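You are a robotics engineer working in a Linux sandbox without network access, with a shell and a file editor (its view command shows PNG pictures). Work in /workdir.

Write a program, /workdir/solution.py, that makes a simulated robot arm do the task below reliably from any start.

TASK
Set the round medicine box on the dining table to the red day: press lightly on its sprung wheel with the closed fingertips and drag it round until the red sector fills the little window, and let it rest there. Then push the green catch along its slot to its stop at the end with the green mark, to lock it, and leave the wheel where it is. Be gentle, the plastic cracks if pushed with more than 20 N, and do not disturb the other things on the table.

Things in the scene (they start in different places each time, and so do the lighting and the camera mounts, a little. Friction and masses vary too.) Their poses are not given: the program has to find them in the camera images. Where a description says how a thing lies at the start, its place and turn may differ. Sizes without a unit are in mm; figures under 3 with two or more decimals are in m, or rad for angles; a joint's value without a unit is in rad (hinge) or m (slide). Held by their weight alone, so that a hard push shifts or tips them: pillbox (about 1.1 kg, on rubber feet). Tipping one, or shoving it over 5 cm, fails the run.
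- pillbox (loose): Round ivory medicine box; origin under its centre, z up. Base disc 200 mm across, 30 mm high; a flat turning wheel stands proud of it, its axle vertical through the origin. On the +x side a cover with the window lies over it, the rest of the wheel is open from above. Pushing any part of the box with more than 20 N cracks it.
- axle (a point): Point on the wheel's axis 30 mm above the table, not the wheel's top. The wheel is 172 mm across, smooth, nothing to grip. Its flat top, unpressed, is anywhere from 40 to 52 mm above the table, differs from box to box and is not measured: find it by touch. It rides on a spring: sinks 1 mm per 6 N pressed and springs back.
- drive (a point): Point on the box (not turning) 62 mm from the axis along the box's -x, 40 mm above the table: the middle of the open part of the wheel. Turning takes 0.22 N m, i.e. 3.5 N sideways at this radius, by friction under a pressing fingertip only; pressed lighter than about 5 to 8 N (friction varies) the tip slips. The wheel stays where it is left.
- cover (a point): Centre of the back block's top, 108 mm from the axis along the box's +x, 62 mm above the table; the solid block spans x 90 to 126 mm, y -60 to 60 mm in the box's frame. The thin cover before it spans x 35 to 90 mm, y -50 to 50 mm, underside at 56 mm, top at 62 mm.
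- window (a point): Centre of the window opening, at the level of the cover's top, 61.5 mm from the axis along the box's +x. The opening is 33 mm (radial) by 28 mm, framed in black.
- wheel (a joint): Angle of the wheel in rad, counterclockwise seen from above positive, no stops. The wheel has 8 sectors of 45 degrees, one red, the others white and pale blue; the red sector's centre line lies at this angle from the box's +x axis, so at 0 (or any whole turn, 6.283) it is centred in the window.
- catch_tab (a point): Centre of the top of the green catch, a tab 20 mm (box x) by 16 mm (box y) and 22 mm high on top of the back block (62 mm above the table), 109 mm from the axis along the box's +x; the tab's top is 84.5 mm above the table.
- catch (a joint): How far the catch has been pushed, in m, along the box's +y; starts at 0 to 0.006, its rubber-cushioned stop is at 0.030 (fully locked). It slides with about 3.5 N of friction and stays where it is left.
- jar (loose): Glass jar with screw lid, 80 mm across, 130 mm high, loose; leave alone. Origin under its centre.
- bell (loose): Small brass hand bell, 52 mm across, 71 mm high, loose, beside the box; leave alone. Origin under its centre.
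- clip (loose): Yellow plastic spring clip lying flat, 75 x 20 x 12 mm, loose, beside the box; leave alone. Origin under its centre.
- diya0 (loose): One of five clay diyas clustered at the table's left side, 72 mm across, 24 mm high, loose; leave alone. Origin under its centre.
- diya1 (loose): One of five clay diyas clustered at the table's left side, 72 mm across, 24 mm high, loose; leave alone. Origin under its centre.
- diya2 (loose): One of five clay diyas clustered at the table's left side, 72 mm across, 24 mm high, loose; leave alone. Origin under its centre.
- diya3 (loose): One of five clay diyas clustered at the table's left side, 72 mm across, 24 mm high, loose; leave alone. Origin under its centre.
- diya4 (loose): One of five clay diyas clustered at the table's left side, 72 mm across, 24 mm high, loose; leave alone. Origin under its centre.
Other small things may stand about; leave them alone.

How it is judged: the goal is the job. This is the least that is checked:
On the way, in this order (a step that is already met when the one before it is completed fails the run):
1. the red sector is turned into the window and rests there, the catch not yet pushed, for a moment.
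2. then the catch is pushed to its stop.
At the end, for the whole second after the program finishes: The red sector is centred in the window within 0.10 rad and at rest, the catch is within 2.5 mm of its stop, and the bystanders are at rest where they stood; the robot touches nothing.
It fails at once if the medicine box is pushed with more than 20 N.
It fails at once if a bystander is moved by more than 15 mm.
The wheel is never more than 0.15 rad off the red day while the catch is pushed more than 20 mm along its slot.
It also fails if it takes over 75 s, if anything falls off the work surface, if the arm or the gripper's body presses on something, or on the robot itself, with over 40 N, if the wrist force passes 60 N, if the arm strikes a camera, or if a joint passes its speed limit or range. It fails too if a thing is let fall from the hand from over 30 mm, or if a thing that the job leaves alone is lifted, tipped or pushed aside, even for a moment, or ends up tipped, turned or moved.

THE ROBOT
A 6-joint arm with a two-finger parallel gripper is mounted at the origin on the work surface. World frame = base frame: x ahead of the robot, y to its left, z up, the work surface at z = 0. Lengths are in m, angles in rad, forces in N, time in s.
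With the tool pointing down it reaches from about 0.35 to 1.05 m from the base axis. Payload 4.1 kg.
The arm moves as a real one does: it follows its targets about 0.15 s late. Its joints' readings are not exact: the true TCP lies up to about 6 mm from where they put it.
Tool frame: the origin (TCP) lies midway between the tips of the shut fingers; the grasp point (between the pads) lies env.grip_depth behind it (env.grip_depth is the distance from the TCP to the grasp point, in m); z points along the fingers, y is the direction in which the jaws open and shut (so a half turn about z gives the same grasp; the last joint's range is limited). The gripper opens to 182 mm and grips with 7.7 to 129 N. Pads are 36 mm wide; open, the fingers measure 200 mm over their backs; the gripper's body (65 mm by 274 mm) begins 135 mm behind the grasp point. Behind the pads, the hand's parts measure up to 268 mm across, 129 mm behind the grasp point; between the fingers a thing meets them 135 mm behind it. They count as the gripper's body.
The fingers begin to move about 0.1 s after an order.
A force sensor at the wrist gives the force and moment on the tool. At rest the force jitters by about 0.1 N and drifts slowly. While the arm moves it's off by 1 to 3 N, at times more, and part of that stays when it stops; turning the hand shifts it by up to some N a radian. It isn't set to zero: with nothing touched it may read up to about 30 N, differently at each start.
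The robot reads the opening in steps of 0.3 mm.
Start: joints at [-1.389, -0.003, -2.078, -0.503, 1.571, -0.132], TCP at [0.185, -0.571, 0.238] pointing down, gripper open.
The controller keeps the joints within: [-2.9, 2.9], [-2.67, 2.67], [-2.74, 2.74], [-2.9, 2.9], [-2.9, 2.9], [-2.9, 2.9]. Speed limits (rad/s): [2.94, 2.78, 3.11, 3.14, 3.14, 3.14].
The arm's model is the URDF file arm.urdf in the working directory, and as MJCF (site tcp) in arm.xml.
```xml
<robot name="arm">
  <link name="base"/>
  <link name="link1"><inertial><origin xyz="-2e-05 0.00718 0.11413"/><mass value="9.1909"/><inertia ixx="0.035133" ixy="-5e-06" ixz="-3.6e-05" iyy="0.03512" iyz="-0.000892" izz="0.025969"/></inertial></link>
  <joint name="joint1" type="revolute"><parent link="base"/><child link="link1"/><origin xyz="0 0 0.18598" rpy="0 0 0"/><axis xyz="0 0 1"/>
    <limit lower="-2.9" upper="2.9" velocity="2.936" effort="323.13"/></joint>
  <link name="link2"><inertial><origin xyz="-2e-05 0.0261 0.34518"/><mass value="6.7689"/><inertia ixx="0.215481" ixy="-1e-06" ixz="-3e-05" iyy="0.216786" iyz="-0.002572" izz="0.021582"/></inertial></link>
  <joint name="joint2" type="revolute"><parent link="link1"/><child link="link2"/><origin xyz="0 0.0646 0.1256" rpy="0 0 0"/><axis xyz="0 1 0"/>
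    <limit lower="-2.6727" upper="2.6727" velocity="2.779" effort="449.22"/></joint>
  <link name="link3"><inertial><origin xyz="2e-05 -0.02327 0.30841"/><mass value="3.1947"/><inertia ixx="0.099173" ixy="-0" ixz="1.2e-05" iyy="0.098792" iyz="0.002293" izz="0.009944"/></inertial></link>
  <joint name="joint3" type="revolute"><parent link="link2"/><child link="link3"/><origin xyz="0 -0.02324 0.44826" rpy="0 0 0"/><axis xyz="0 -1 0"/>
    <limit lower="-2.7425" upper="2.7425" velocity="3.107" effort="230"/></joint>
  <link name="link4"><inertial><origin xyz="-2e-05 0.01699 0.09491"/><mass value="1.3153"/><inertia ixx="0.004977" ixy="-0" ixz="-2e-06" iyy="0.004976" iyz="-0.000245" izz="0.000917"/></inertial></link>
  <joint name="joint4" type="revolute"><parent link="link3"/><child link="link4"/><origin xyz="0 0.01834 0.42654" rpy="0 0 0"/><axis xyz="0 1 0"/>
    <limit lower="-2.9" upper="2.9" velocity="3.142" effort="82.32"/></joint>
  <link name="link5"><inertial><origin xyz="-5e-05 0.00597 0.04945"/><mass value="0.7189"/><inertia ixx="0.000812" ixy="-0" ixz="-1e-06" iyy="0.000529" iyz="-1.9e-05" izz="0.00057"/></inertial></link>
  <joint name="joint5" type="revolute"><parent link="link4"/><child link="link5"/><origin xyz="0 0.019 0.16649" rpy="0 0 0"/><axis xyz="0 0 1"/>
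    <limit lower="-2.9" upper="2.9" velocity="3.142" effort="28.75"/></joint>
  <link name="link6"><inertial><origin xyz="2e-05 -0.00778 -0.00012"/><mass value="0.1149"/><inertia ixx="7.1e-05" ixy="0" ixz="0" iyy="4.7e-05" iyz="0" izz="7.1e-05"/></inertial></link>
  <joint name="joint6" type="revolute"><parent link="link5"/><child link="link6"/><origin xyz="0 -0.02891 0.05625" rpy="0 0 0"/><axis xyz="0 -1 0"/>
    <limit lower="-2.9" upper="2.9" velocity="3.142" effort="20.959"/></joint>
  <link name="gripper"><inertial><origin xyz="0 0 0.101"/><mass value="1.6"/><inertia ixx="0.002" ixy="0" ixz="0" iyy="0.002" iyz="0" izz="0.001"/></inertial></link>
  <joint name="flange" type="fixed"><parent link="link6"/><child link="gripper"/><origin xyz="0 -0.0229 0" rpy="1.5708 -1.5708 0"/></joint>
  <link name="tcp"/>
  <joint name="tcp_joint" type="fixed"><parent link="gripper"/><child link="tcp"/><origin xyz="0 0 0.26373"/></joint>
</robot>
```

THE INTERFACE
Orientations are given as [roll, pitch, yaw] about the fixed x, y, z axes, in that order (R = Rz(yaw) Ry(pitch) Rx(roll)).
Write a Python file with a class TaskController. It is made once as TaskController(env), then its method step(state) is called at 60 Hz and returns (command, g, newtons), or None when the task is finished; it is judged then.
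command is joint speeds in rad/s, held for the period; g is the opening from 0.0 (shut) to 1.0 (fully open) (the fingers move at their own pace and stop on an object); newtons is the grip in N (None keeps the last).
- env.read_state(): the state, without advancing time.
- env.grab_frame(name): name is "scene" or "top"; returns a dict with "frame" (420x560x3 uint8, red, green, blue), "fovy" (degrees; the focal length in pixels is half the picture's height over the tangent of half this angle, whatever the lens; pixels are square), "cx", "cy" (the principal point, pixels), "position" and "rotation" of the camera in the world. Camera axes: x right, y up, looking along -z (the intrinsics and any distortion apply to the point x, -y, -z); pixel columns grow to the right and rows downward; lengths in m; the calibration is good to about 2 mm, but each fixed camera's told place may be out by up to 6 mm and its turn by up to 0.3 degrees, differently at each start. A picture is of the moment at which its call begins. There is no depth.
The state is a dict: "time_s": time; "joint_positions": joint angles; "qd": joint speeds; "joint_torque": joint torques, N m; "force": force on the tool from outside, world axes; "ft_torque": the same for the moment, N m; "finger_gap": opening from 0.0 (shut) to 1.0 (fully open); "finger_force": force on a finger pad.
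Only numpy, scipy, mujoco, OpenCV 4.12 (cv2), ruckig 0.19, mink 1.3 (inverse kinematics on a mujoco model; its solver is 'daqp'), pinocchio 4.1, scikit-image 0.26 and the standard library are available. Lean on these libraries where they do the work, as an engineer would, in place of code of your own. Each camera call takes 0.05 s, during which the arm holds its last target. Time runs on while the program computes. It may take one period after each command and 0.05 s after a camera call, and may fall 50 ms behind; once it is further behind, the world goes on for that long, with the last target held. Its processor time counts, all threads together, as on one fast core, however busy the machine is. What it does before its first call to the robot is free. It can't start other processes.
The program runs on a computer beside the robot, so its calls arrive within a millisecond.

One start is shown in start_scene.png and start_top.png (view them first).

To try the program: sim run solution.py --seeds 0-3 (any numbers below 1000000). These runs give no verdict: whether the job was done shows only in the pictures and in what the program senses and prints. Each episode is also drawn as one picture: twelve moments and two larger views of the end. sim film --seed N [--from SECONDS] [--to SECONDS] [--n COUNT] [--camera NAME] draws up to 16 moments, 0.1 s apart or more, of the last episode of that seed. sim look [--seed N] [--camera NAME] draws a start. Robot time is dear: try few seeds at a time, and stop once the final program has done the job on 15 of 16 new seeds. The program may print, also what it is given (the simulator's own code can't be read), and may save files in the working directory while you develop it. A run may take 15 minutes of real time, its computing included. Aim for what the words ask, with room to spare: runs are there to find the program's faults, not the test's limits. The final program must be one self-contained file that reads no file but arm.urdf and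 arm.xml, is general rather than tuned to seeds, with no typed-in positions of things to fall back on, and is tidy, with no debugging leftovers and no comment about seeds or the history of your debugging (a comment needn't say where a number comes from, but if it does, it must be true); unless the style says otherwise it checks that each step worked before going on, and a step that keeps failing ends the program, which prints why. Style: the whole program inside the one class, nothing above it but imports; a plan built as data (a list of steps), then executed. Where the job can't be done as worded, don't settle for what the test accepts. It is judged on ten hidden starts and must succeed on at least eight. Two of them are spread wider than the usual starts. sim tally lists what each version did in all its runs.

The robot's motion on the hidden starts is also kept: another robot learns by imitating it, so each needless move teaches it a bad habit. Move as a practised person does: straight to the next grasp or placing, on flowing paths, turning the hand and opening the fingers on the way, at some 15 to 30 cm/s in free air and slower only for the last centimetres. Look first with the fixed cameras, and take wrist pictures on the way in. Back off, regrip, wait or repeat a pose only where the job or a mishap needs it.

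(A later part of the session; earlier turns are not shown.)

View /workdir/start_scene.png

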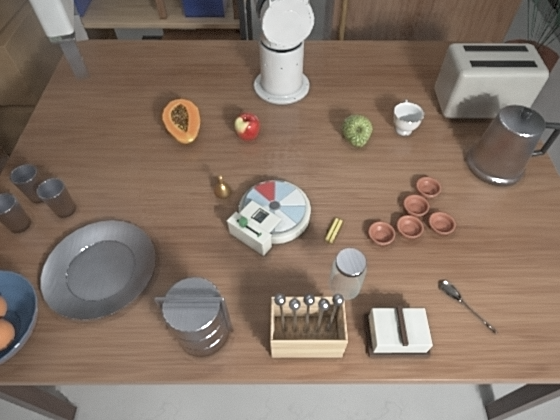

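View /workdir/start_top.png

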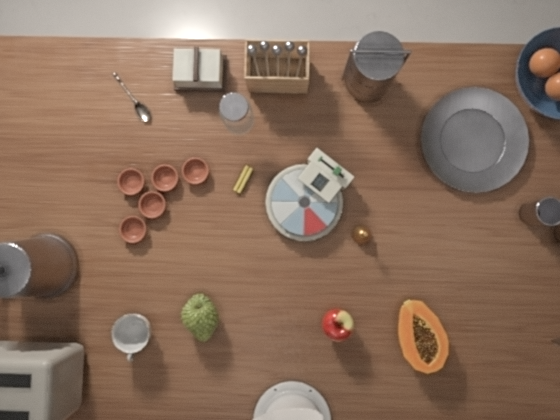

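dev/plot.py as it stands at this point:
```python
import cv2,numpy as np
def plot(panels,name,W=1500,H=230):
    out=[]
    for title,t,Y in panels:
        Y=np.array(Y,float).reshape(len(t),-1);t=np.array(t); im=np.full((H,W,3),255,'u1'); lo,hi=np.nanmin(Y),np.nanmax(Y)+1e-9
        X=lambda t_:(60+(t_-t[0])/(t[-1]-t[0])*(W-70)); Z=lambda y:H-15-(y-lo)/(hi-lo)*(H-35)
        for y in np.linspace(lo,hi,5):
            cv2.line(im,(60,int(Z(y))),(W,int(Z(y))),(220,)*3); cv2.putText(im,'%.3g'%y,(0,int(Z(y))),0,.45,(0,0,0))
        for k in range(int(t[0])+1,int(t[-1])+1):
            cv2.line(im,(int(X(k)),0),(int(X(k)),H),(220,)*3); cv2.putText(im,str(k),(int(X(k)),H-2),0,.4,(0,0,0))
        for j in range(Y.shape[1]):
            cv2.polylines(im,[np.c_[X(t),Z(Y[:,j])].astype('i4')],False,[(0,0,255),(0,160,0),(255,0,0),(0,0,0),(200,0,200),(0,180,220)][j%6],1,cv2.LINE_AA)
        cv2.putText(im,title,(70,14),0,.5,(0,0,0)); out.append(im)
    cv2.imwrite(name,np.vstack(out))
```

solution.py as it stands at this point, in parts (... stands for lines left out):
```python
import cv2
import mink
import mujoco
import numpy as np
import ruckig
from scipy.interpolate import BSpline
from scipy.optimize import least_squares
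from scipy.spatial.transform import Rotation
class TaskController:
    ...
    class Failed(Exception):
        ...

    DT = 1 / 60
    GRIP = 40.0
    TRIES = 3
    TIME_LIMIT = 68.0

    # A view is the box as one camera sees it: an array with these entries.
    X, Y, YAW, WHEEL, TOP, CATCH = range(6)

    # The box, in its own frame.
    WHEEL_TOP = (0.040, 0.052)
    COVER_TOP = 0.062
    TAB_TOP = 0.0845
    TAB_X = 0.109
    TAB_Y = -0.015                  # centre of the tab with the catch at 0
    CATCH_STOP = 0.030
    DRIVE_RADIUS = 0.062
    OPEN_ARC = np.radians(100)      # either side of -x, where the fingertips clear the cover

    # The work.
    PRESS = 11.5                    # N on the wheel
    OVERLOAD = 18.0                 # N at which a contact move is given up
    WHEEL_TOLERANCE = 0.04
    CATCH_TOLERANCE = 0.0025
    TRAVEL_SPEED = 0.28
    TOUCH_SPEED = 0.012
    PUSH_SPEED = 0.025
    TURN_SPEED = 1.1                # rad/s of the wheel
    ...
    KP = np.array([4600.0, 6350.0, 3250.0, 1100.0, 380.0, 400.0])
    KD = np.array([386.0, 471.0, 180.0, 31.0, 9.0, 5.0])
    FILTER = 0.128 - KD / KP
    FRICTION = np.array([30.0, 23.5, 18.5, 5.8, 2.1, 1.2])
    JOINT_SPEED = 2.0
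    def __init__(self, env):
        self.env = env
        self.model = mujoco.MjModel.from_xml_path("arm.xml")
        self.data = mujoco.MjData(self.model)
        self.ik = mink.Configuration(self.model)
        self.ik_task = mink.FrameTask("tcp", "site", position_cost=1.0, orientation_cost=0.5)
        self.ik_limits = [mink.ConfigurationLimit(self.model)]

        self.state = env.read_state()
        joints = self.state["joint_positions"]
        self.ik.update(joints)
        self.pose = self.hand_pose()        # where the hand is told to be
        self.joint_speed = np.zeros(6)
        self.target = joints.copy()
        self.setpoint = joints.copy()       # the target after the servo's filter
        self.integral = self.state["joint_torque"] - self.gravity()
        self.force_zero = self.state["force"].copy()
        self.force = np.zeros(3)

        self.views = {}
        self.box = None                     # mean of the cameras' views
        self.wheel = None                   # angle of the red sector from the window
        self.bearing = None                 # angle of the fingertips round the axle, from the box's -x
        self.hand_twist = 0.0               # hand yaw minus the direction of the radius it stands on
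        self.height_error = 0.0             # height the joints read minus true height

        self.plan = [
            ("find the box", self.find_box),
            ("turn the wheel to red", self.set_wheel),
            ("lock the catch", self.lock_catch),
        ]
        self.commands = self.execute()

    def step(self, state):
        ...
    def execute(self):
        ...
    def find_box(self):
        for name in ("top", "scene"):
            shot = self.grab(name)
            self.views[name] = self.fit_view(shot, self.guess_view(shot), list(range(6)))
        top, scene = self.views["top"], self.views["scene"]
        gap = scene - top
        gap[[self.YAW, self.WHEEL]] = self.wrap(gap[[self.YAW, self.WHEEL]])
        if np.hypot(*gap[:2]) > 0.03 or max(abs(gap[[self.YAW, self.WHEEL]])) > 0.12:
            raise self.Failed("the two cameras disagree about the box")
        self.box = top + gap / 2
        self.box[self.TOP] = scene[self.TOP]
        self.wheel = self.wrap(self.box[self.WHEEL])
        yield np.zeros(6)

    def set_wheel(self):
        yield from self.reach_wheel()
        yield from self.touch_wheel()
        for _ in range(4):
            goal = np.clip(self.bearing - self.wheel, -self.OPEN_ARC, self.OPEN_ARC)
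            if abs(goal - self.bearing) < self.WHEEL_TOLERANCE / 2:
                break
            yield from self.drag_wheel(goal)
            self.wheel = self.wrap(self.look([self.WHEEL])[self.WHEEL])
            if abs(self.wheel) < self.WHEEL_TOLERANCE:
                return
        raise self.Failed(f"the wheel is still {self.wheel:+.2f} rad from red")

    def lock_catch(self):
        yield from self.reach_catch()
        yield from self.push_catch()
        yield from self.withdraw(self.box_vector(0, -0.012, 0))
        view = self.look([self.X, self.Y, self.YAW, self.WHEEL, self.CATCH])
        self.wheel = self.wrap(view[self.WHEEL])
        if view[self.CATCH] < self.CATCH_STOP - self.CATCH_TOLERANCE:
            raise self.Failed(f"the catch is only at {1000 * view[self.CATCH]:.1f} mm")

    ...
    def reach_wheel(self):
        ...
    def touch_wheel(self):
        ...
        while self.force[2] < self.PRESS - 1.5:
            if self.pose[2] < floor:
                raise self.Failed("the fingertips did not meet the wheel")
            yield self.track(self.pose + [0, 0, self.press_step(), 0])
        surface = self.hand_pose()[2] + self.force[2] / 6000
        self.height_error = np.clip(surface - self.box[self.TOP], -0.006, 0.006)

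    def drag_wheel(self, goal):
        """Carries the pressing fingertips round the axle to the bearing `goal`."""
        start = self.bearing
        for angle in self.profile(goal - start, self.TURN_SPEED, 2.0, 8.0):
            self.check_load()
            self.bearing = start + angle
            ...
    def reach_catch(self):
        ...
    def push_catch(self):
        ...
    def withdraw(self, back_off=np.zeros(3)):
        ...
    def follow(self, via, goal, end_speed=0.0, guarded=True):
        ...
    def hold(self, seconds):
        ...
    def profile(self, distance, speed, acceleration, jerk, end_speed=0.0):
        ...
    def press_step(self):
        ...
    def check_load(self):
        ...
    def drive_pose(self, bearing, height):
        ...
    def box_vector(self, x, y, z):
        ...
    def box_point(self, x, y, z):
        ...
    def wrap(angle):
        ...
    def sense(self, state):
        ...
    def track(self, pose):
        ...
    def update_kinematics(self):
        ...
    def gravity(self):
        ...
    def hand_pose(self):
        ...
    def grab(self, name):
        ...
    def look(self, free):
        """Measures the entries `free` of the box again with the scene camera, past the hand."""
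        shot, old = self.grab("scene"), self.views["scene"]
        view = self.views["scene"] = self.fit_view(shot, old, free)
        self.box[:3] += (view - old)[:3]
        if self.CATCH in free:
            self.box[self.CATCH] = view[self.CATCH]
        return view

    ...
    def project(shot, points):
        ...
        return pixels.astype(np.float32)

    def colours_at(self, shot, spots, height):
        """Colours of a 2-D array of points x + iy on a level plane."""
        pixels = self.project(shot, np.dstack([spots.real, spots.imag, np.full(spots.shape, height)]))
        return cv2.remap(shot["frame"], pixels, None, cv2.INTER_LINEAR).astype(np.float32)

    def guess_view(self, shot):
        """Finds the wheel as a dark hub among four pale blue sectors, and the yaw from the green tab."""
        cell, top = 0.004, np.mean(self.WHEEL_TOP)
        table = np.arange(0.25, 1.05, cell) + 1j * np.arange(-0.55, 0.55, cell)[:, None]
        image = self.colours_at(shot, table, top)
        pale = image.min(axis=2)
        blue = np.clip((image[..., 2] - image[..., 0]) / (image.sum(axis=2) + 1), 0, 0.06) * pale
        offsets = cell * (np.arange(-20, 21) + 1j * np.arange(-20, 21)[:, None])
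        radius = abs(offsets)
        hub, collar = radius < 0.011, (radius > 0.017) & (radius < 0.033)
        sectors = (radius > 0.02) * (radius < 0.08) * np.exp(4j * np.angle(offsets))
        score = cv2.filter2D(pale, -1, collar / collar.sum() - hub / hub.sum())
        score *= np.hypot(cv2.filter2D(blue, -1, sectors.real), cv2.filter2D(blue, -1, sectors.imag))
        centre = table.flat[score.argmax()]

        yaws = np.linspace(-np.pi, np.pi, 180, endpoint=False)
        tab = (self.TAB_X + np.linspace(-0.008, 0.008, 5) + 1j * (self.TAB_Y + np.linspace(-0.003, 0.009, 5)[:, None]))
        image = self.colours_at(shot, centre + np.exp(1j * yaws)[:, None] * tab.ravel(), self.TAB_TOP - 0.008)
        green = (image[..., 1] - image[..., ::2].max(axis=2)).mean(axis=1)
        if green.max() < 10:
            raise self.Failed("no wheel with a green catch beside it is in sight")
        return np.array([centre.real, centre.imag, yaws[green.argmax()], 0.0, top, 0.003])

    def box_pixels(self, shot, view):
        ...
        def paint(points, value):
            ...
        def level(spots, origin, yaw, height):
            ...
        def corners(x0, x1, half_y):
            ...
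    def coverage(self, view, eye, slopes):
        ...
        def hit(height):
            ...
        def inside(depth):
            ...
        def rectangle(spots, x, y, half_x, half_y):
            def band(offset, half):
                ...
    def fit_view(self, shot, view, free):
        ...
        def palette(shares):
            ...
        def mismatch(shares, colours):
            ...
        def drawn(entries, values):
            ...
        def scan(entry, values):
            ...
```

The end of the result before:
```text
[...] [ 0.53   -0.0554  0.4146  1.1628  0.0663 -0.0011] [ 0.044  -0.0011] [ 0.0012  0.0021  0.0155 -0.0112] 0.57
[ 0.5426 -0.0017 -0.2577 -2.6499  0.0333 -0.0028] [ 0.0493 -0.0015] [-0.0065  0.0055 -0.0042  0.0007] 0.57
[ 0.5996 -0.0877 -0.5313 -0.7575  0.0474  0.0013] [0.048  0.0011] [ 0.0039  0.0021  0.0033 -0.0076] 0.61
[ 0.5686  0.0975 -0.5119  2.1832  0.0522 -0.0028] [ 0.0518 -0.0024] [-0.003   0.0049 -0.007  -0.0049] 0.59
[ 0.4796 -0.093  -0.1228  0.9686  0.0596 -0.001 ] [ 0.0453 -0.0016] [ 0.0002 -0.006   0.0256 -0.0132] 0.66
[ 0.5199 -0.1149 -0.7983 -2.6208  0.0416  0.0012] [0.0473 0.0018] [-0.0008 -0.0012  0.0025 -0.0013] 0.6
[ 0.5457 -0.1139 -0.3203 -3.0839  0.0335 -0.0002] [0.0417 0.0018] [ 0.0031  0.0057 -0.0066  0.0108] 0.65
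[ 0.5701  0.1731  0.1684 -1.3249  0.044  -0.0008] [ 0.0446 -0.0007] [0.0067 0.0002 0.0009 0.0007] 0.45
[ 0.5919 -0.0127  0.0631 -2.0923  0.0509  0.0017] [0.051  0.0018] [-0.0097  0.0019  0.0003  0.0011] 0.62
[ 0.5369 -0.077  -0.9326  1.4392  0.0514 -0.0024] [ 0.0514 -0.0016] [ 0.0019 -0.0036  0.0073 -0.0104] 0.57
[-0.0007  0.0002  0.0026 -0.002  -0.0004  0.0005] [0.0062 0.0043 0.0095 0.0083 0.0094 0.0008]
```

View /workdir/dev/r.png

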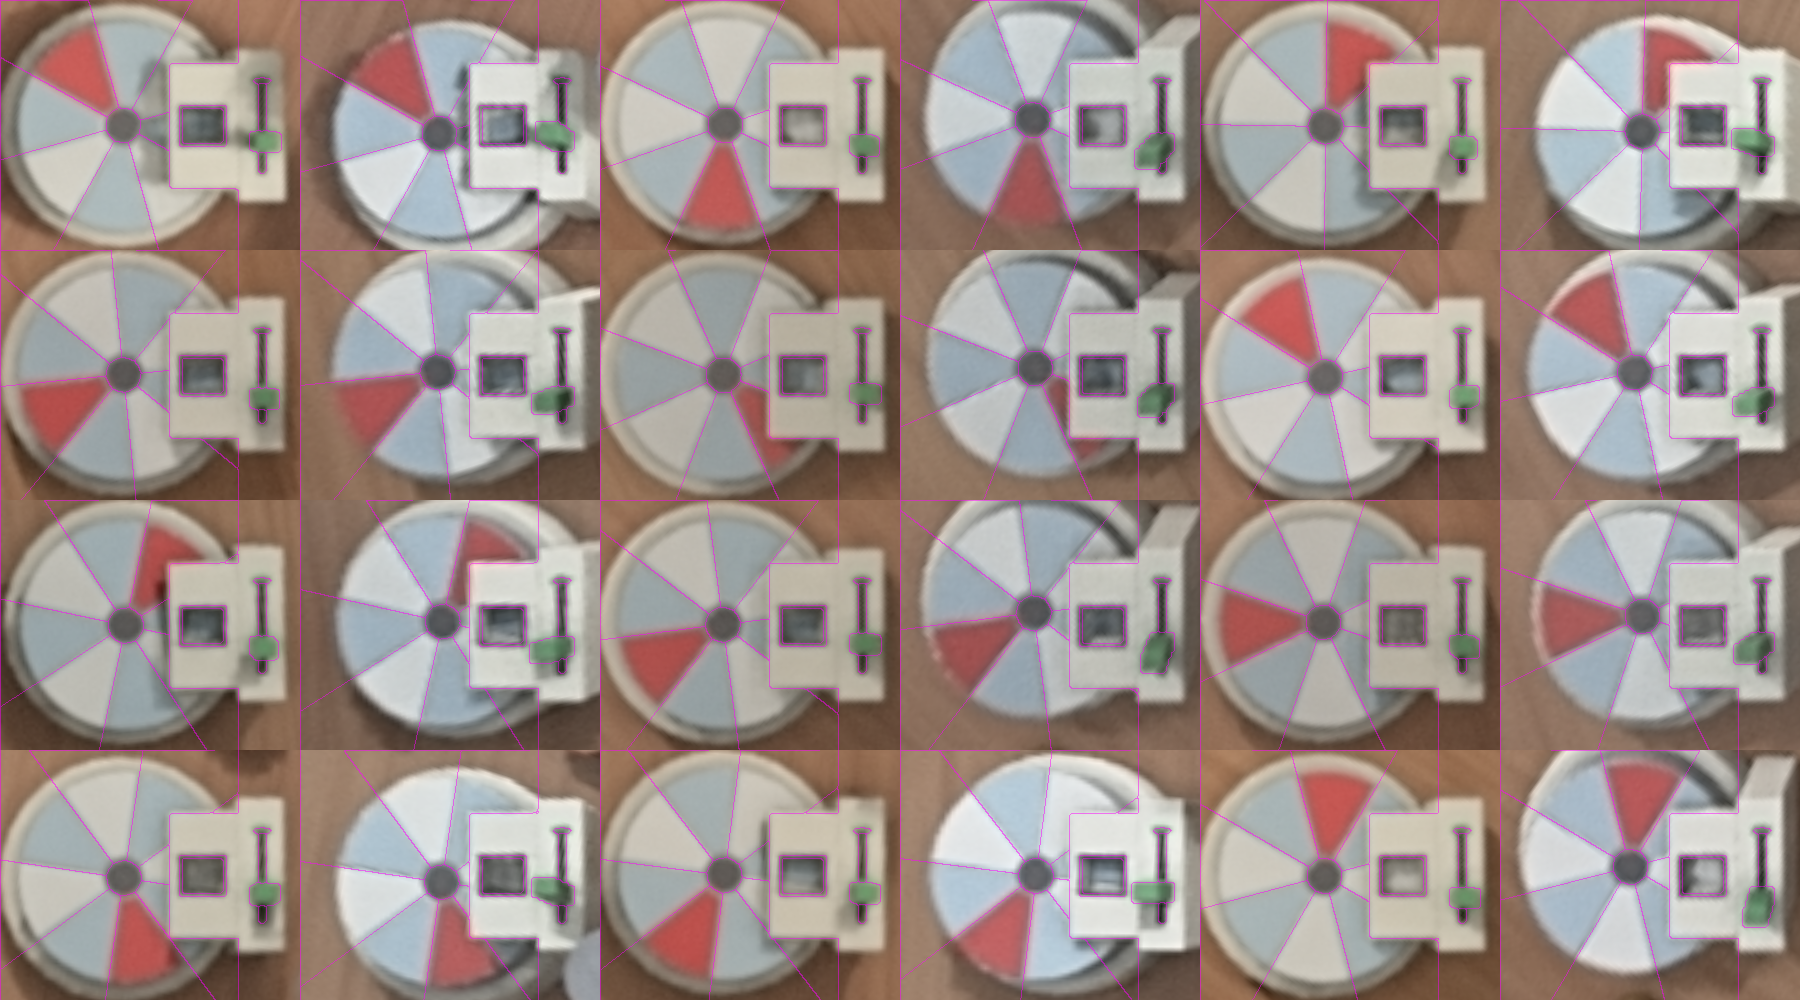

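```bash
cd /workdir; python3 - <<'E'
s=open('solution.py').read()
s=s.replace("TAB_Y = -0.015 ","TAB_Y = -0.018 ")
s=s.replace('''        for name in ("top", "scene"):
            shot = self.grab(name)
            self.views[name] = self.fit_view(shot, self.guess_view(shot), list(range(6)))
        top, scene = self.views["top"], self.views["scene"]
''','''        """Fits the box in both cameras; only the slanting one can tell the wheel's height."""
        slanting, overhead = self.grab("scene"), self.grab("top")
        scene = self.scene_view = self.fit_view(slanting, self.guess_view(slanting), list(range(6)))
        top = self.fit_view(overhead, scene, [self.X, self.Y, self.YAW, self.WHEEL, self.CATCH])
''') if 0 else s
s=s.replace('''        for name in ("top", "scene"):
            shot = self.grab(name)
            self.views[name] = self.fit_view(shot, self.guess_view(shot), list(range(6)))
        top, scene = self.views["top"], self.views["scene"]
''','''        """Fits the box in both cameras; only the slanting one can tell the wheel's height."""
        slanting, overhead = self.grab("scene"), self.grab("top")
        guess = self.guess_view(slanting, np.mean(self.WHEEL_TOP))
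        scene = self.scene_view = self.fit_view(slanting, guess, [*self.ALL_BUT_TOP, self.TOP])
        top = self.fit_view(overhead, self.guess_view(overhead, scene[self.TOP]), self.ALL_BUT_TOP)
''')
s=s.replace("        self.box[self.TOP] = scene[self.TOP]\n","")
s=s.replace("= range(6)\n","= range(6)\n    ALL_BUT_TOP = [X, Y, YAW, WHEEL, CATCH]\n")
s=s.replace("self.look([self.X, self.Y, self.YAW, self.WHEEL, self.CATCH])","self.look(self.ALL_BUT_TOP)")
s=s.replace("self.views = {}","self.scene_view = None").replace('self.views["scene"]','self.scene_view')
s=s.replace("guess_view(self, shot)","guess_view(self, shot, top)").replace("cell, top = 0.004, np.mean(self.WHEEL_TOP)","cell = 0.004")
open('solution.py','w').write(s)
E
cat > dev/wrap.txt <<'E'

import pickle, time
Base = TaskController
class TaskController(Base):
    def __init__(s, env):
        s.log=[]; s.shots=[]; s.phase=''
        Base.__init__(s, env)
        s.tag='%d'%(abs(s.force_zero[0])*1000)
        print('tag',s.tag)
    def grab(s,n):
        sh=Base.grab(s,n); s.shots.append((n,s.state['joint_positions'],sh)); return sh
    def fit_view(s,shot,view,free):
        t=time.process_time();v=Base.fit_view(s,shot,view,free); print('  t=%.2f view'%s.state['time_s'],np.round(v,4),'cpu %.2f'%(time.process_time()-t)); return v
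    def step(s,st):
        r=Base.step(s,st)
        s.log.append(dict(st,pose=s.pose.copy(),act=s.hand_pose(),f=s.force.copy(),zero=s.force_zero.copy(),cmd=np.zeros(6) if r is None else r[0],ph=s.phase,ref=s.ik.q,I=s.integral.copy()))
        if r is None:
            F=np.array([l['f'] for l in s.log if l['ph']=='drag_wheel'])
            if len(F): print('  drag Fz %.1f..%.1f'%(F[:,2].min(),F[:,2].max()),'herr %.4f'%s.height_error,'Fend',s.force.round(1))
            pickle.dump((s.log,s.shots,s.box),open('/workdir/dev/run_%s.pkl'%s.tag,'wb'))
        return r
def _w(n):
    def f(s,*a):
        s.phase=n; yield from getattr(Base,n)(s,*a)
    setattr(TaskController,n,f)
for n in 'reach_wheel touch_wheel drag_wheel reach_catch push_catch withdraw'.split(): _w(n)
E
cat > dev/go.sh <<'E'
cd /workdir; cat solution.py dev/wrap.txt > dev/logged.py; sim run dev/logged.py --seeds $1
E
cat > dev/pl.py <<'E'
import sys,pickle,numpy as np
from plot import plot
P=[]
for tag in sys.argv[1:]:
    log,shots,box=pickle.load(open(f'dev/run_{tag}.pkl','rb'));g=lambda k:np.array([l[k] for l in log]);t=g('time_s')
    ph=g('ph');print([(str(ph[i]),round(t[i],2)) for i in range(1,len(t)) if ph[i]!=ph[i-1]])
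    c,s=np.cos(box[2]),np.sin(box[2]);R=np.array([[c,-s,0],[s,c,0],[0,0,1]])
    a=g('act');P+=[('F box frame',t,(g('force')-g('zero'))@R),('act - ref(t-.05) mm',t,np.clip(1e3*(a[:,:3]-np.array([np.interp(t-.05,t,x) for x in g('pose').T[:3]]).T),-6,6))]
    if len(sys.argv)==2:
        z=g('act')[:,2];P+=[('z',t,np.clip(np.c_[z,g('pose')[:,2]],0,z.min()+.006)*1e3),('cmd',t,g('cmd')[:,:5]),('qd',t,g('qd')[:,:5]),('speed',t,np.linalg.norm(np.gradient(a[:,:3],t,axis=0),axis=1))]
plot(P,'dev/p.png',W=1900,H=240)
E
bash dev/go.sh 10
```

```text
seed 10: ran (20.0 s, 0.1 s of it while the program computed)
  peaks (forces smoothed over 0.04 s; joint_speed as a share of its limit): {'wrist_N': 19.14, 'joint_speed': 0.42}
  printed:
    tag 1511
      t=0.00 view [ 0.5488 -0.1082 -0.327  -3.0727  0.0417  0.0049] cpu 0.06
      t=0.00 view [ 5.458e-01 -1.133e-01 -3.278e-01 -3.080e+00  4.170e-02  3.000e-03] cpu 0.05
    turn the wheel to red, try 1: the force on the box rose to 18 N
    turn the wheel to red, try 2: the force on the box rose to 19 N
    turn the wheel to red, try 3: the force on the box rose to 18 N
    stopped: could not turn the wheel to red
      drag Fz 4.8..14.4 herr -0.0017 Fend [-0.  -0.5  0.2]
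seed 10 drawn, picture: /workdir/pics/film_16_10.png
1 run
```

```bash
cd /workdir; python3 dev/pl.py 1511
```

View /workdir/dev/p.png

View /workdir/pics/film_16_10.png

```text
[('reach_wheel', np.float64(0.22)), ('touch_wheel', np.float64(3.6)), ('drag_wheel', np.float64(5.15)), ('withdraw', np.float64(6.08)), ('reach_wheel', np.float64(7.7)), ('touch_wheel', np.float64(9.17)), ('drag_wheel', np.float64(10.63)), ('withdraw', np.float64(11.57)), ('reach_wheel', np.float64(13.18)), ('touch_wheel', np.float64(14.65)), ('drag_wheel', np.float64(16.13)), ('withdraw', np.float64(17.08))]
```

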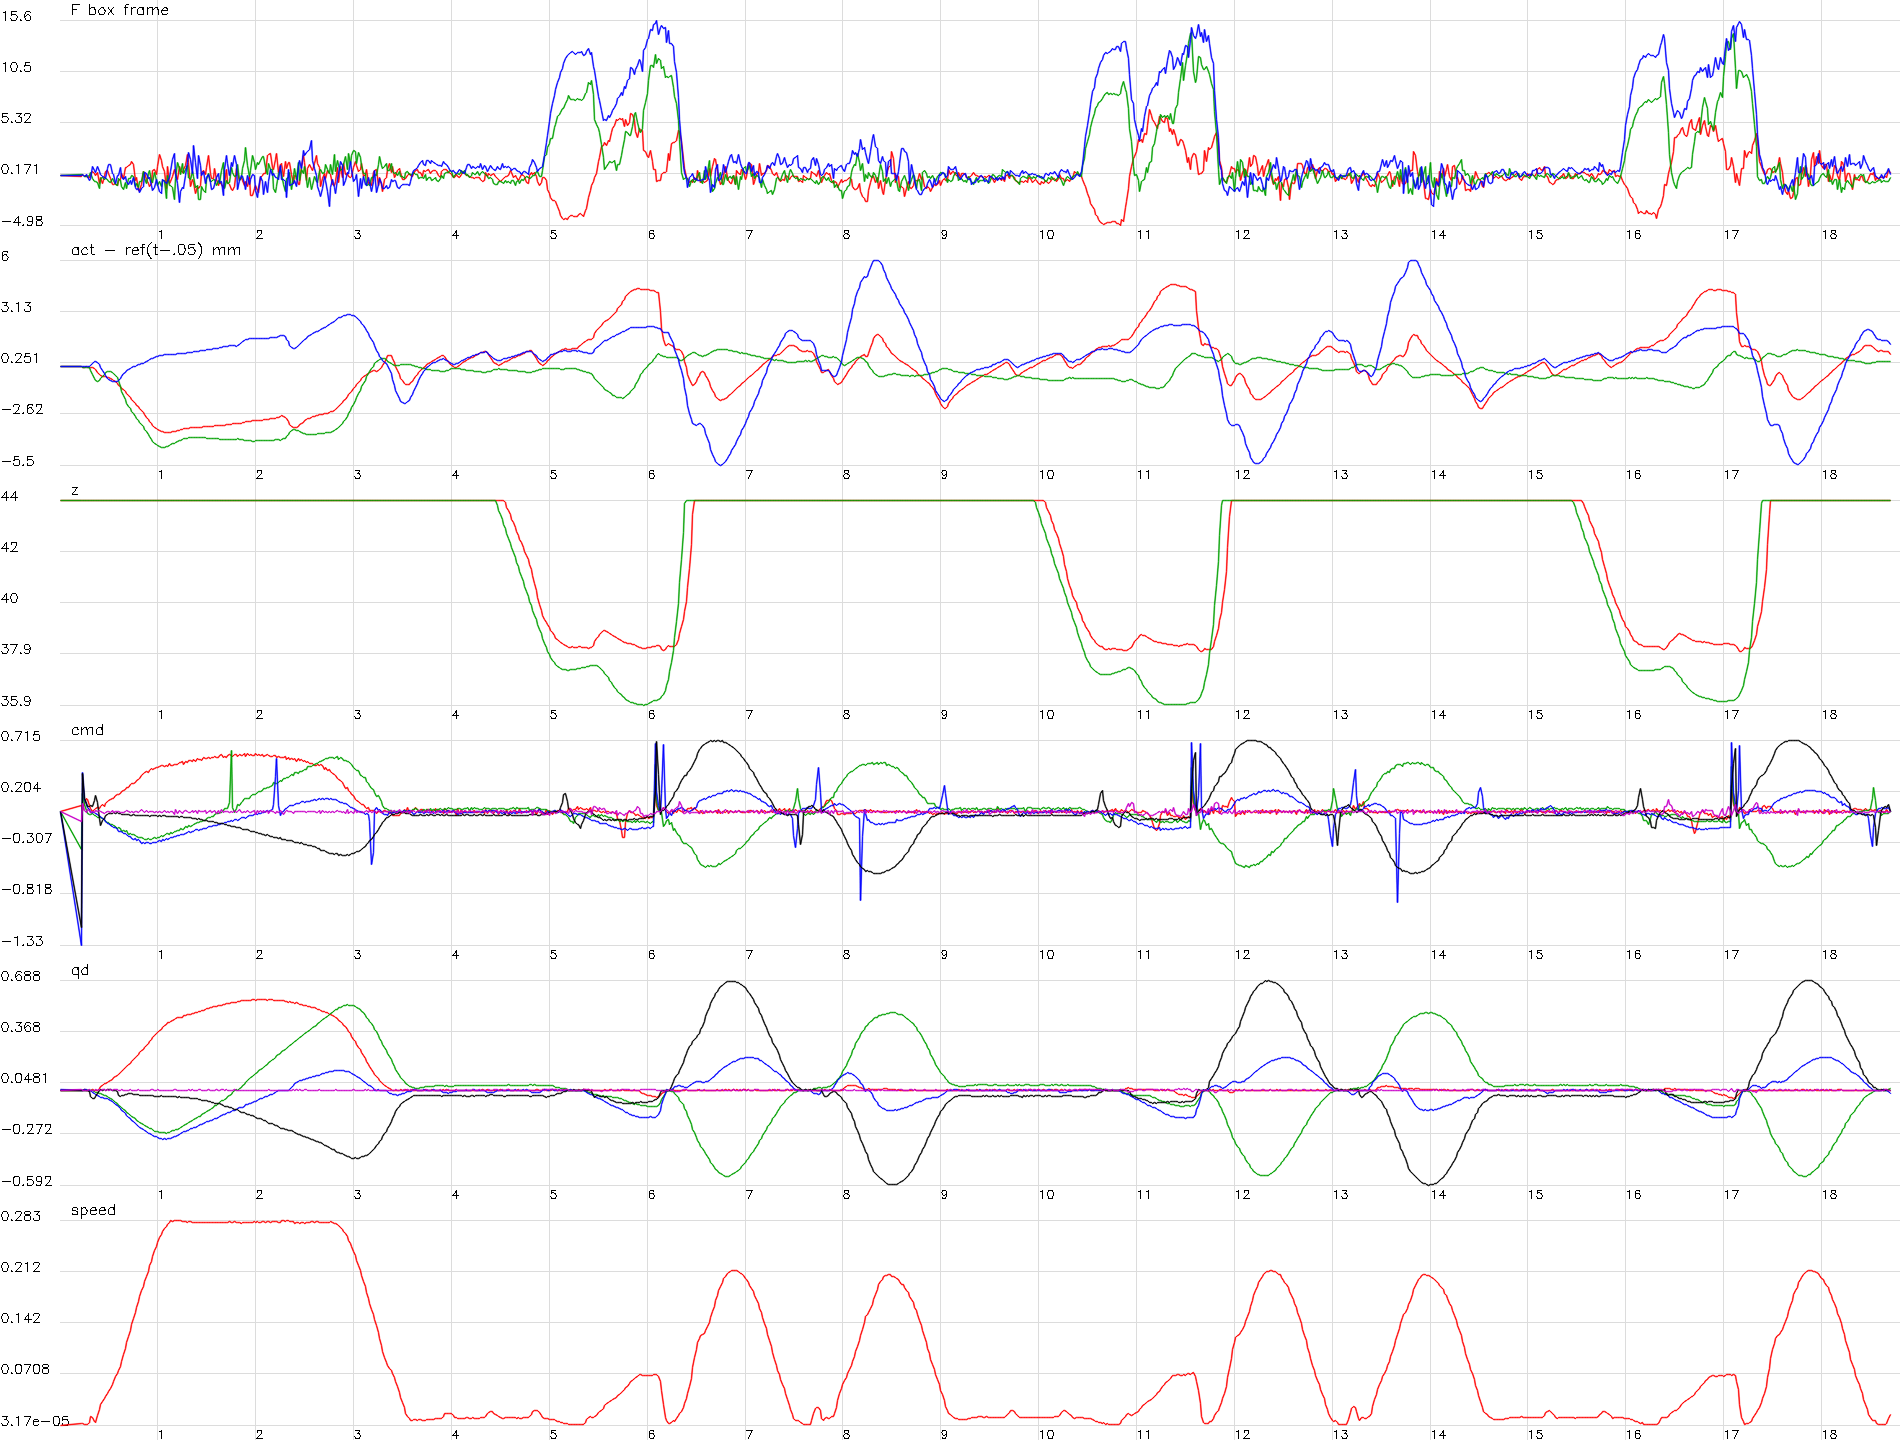

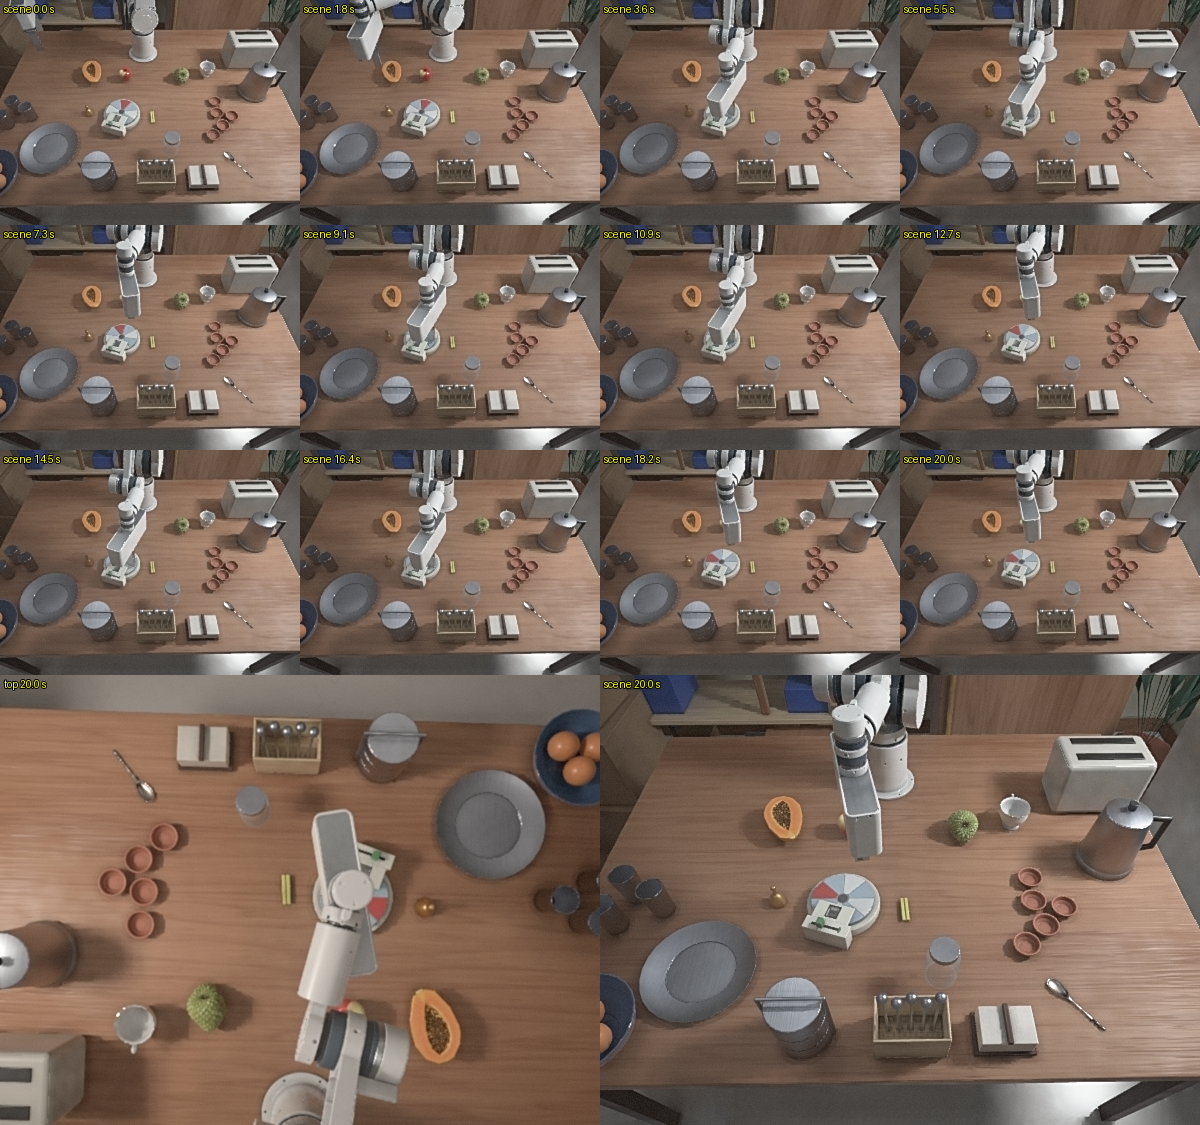

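```bash
cd /workdir; cat > dev/det.py <<'E'
import sys,pickle,numpy as np
from plot import plot
log,shots,box=pickle.load(open(f'dev/run_{sys.argv[1]}.pkl','rb'));a,b=map(float,sys.argv[2:4]);log=[l for l in log if a<l['time_s']<b]
g=lambda k:np.array([l[k] for l in log]);t=g('time_s')
act=g('act');ref=g('pose');q=g('joint_positions');r=g('ref')
d=lambda X:np.array([np.interp(t-.05,t,x) for x in X.T]).T
plot([('F world',t,g('force')-g('zero')),('M',t,g('ft_torque')-g('ft_torque')[0]),('act-ref mm',t,1e3*(act-d(ref))[:,:3]),('tip vel',t,np.clip(np.gradient(act[:,:3],t,axis=0)*1e3,-15,15)),('joint err mrad',t,1e3*(q-d(r))),('qd',t,np.clip(g('qd'),-.1,.1)),('I',t,g('I'))],'dev/p.png',W=1700,H=220)
E
python3 dev/det.py 1511 4.4 6.5
```

View /workdir/dev/p.png

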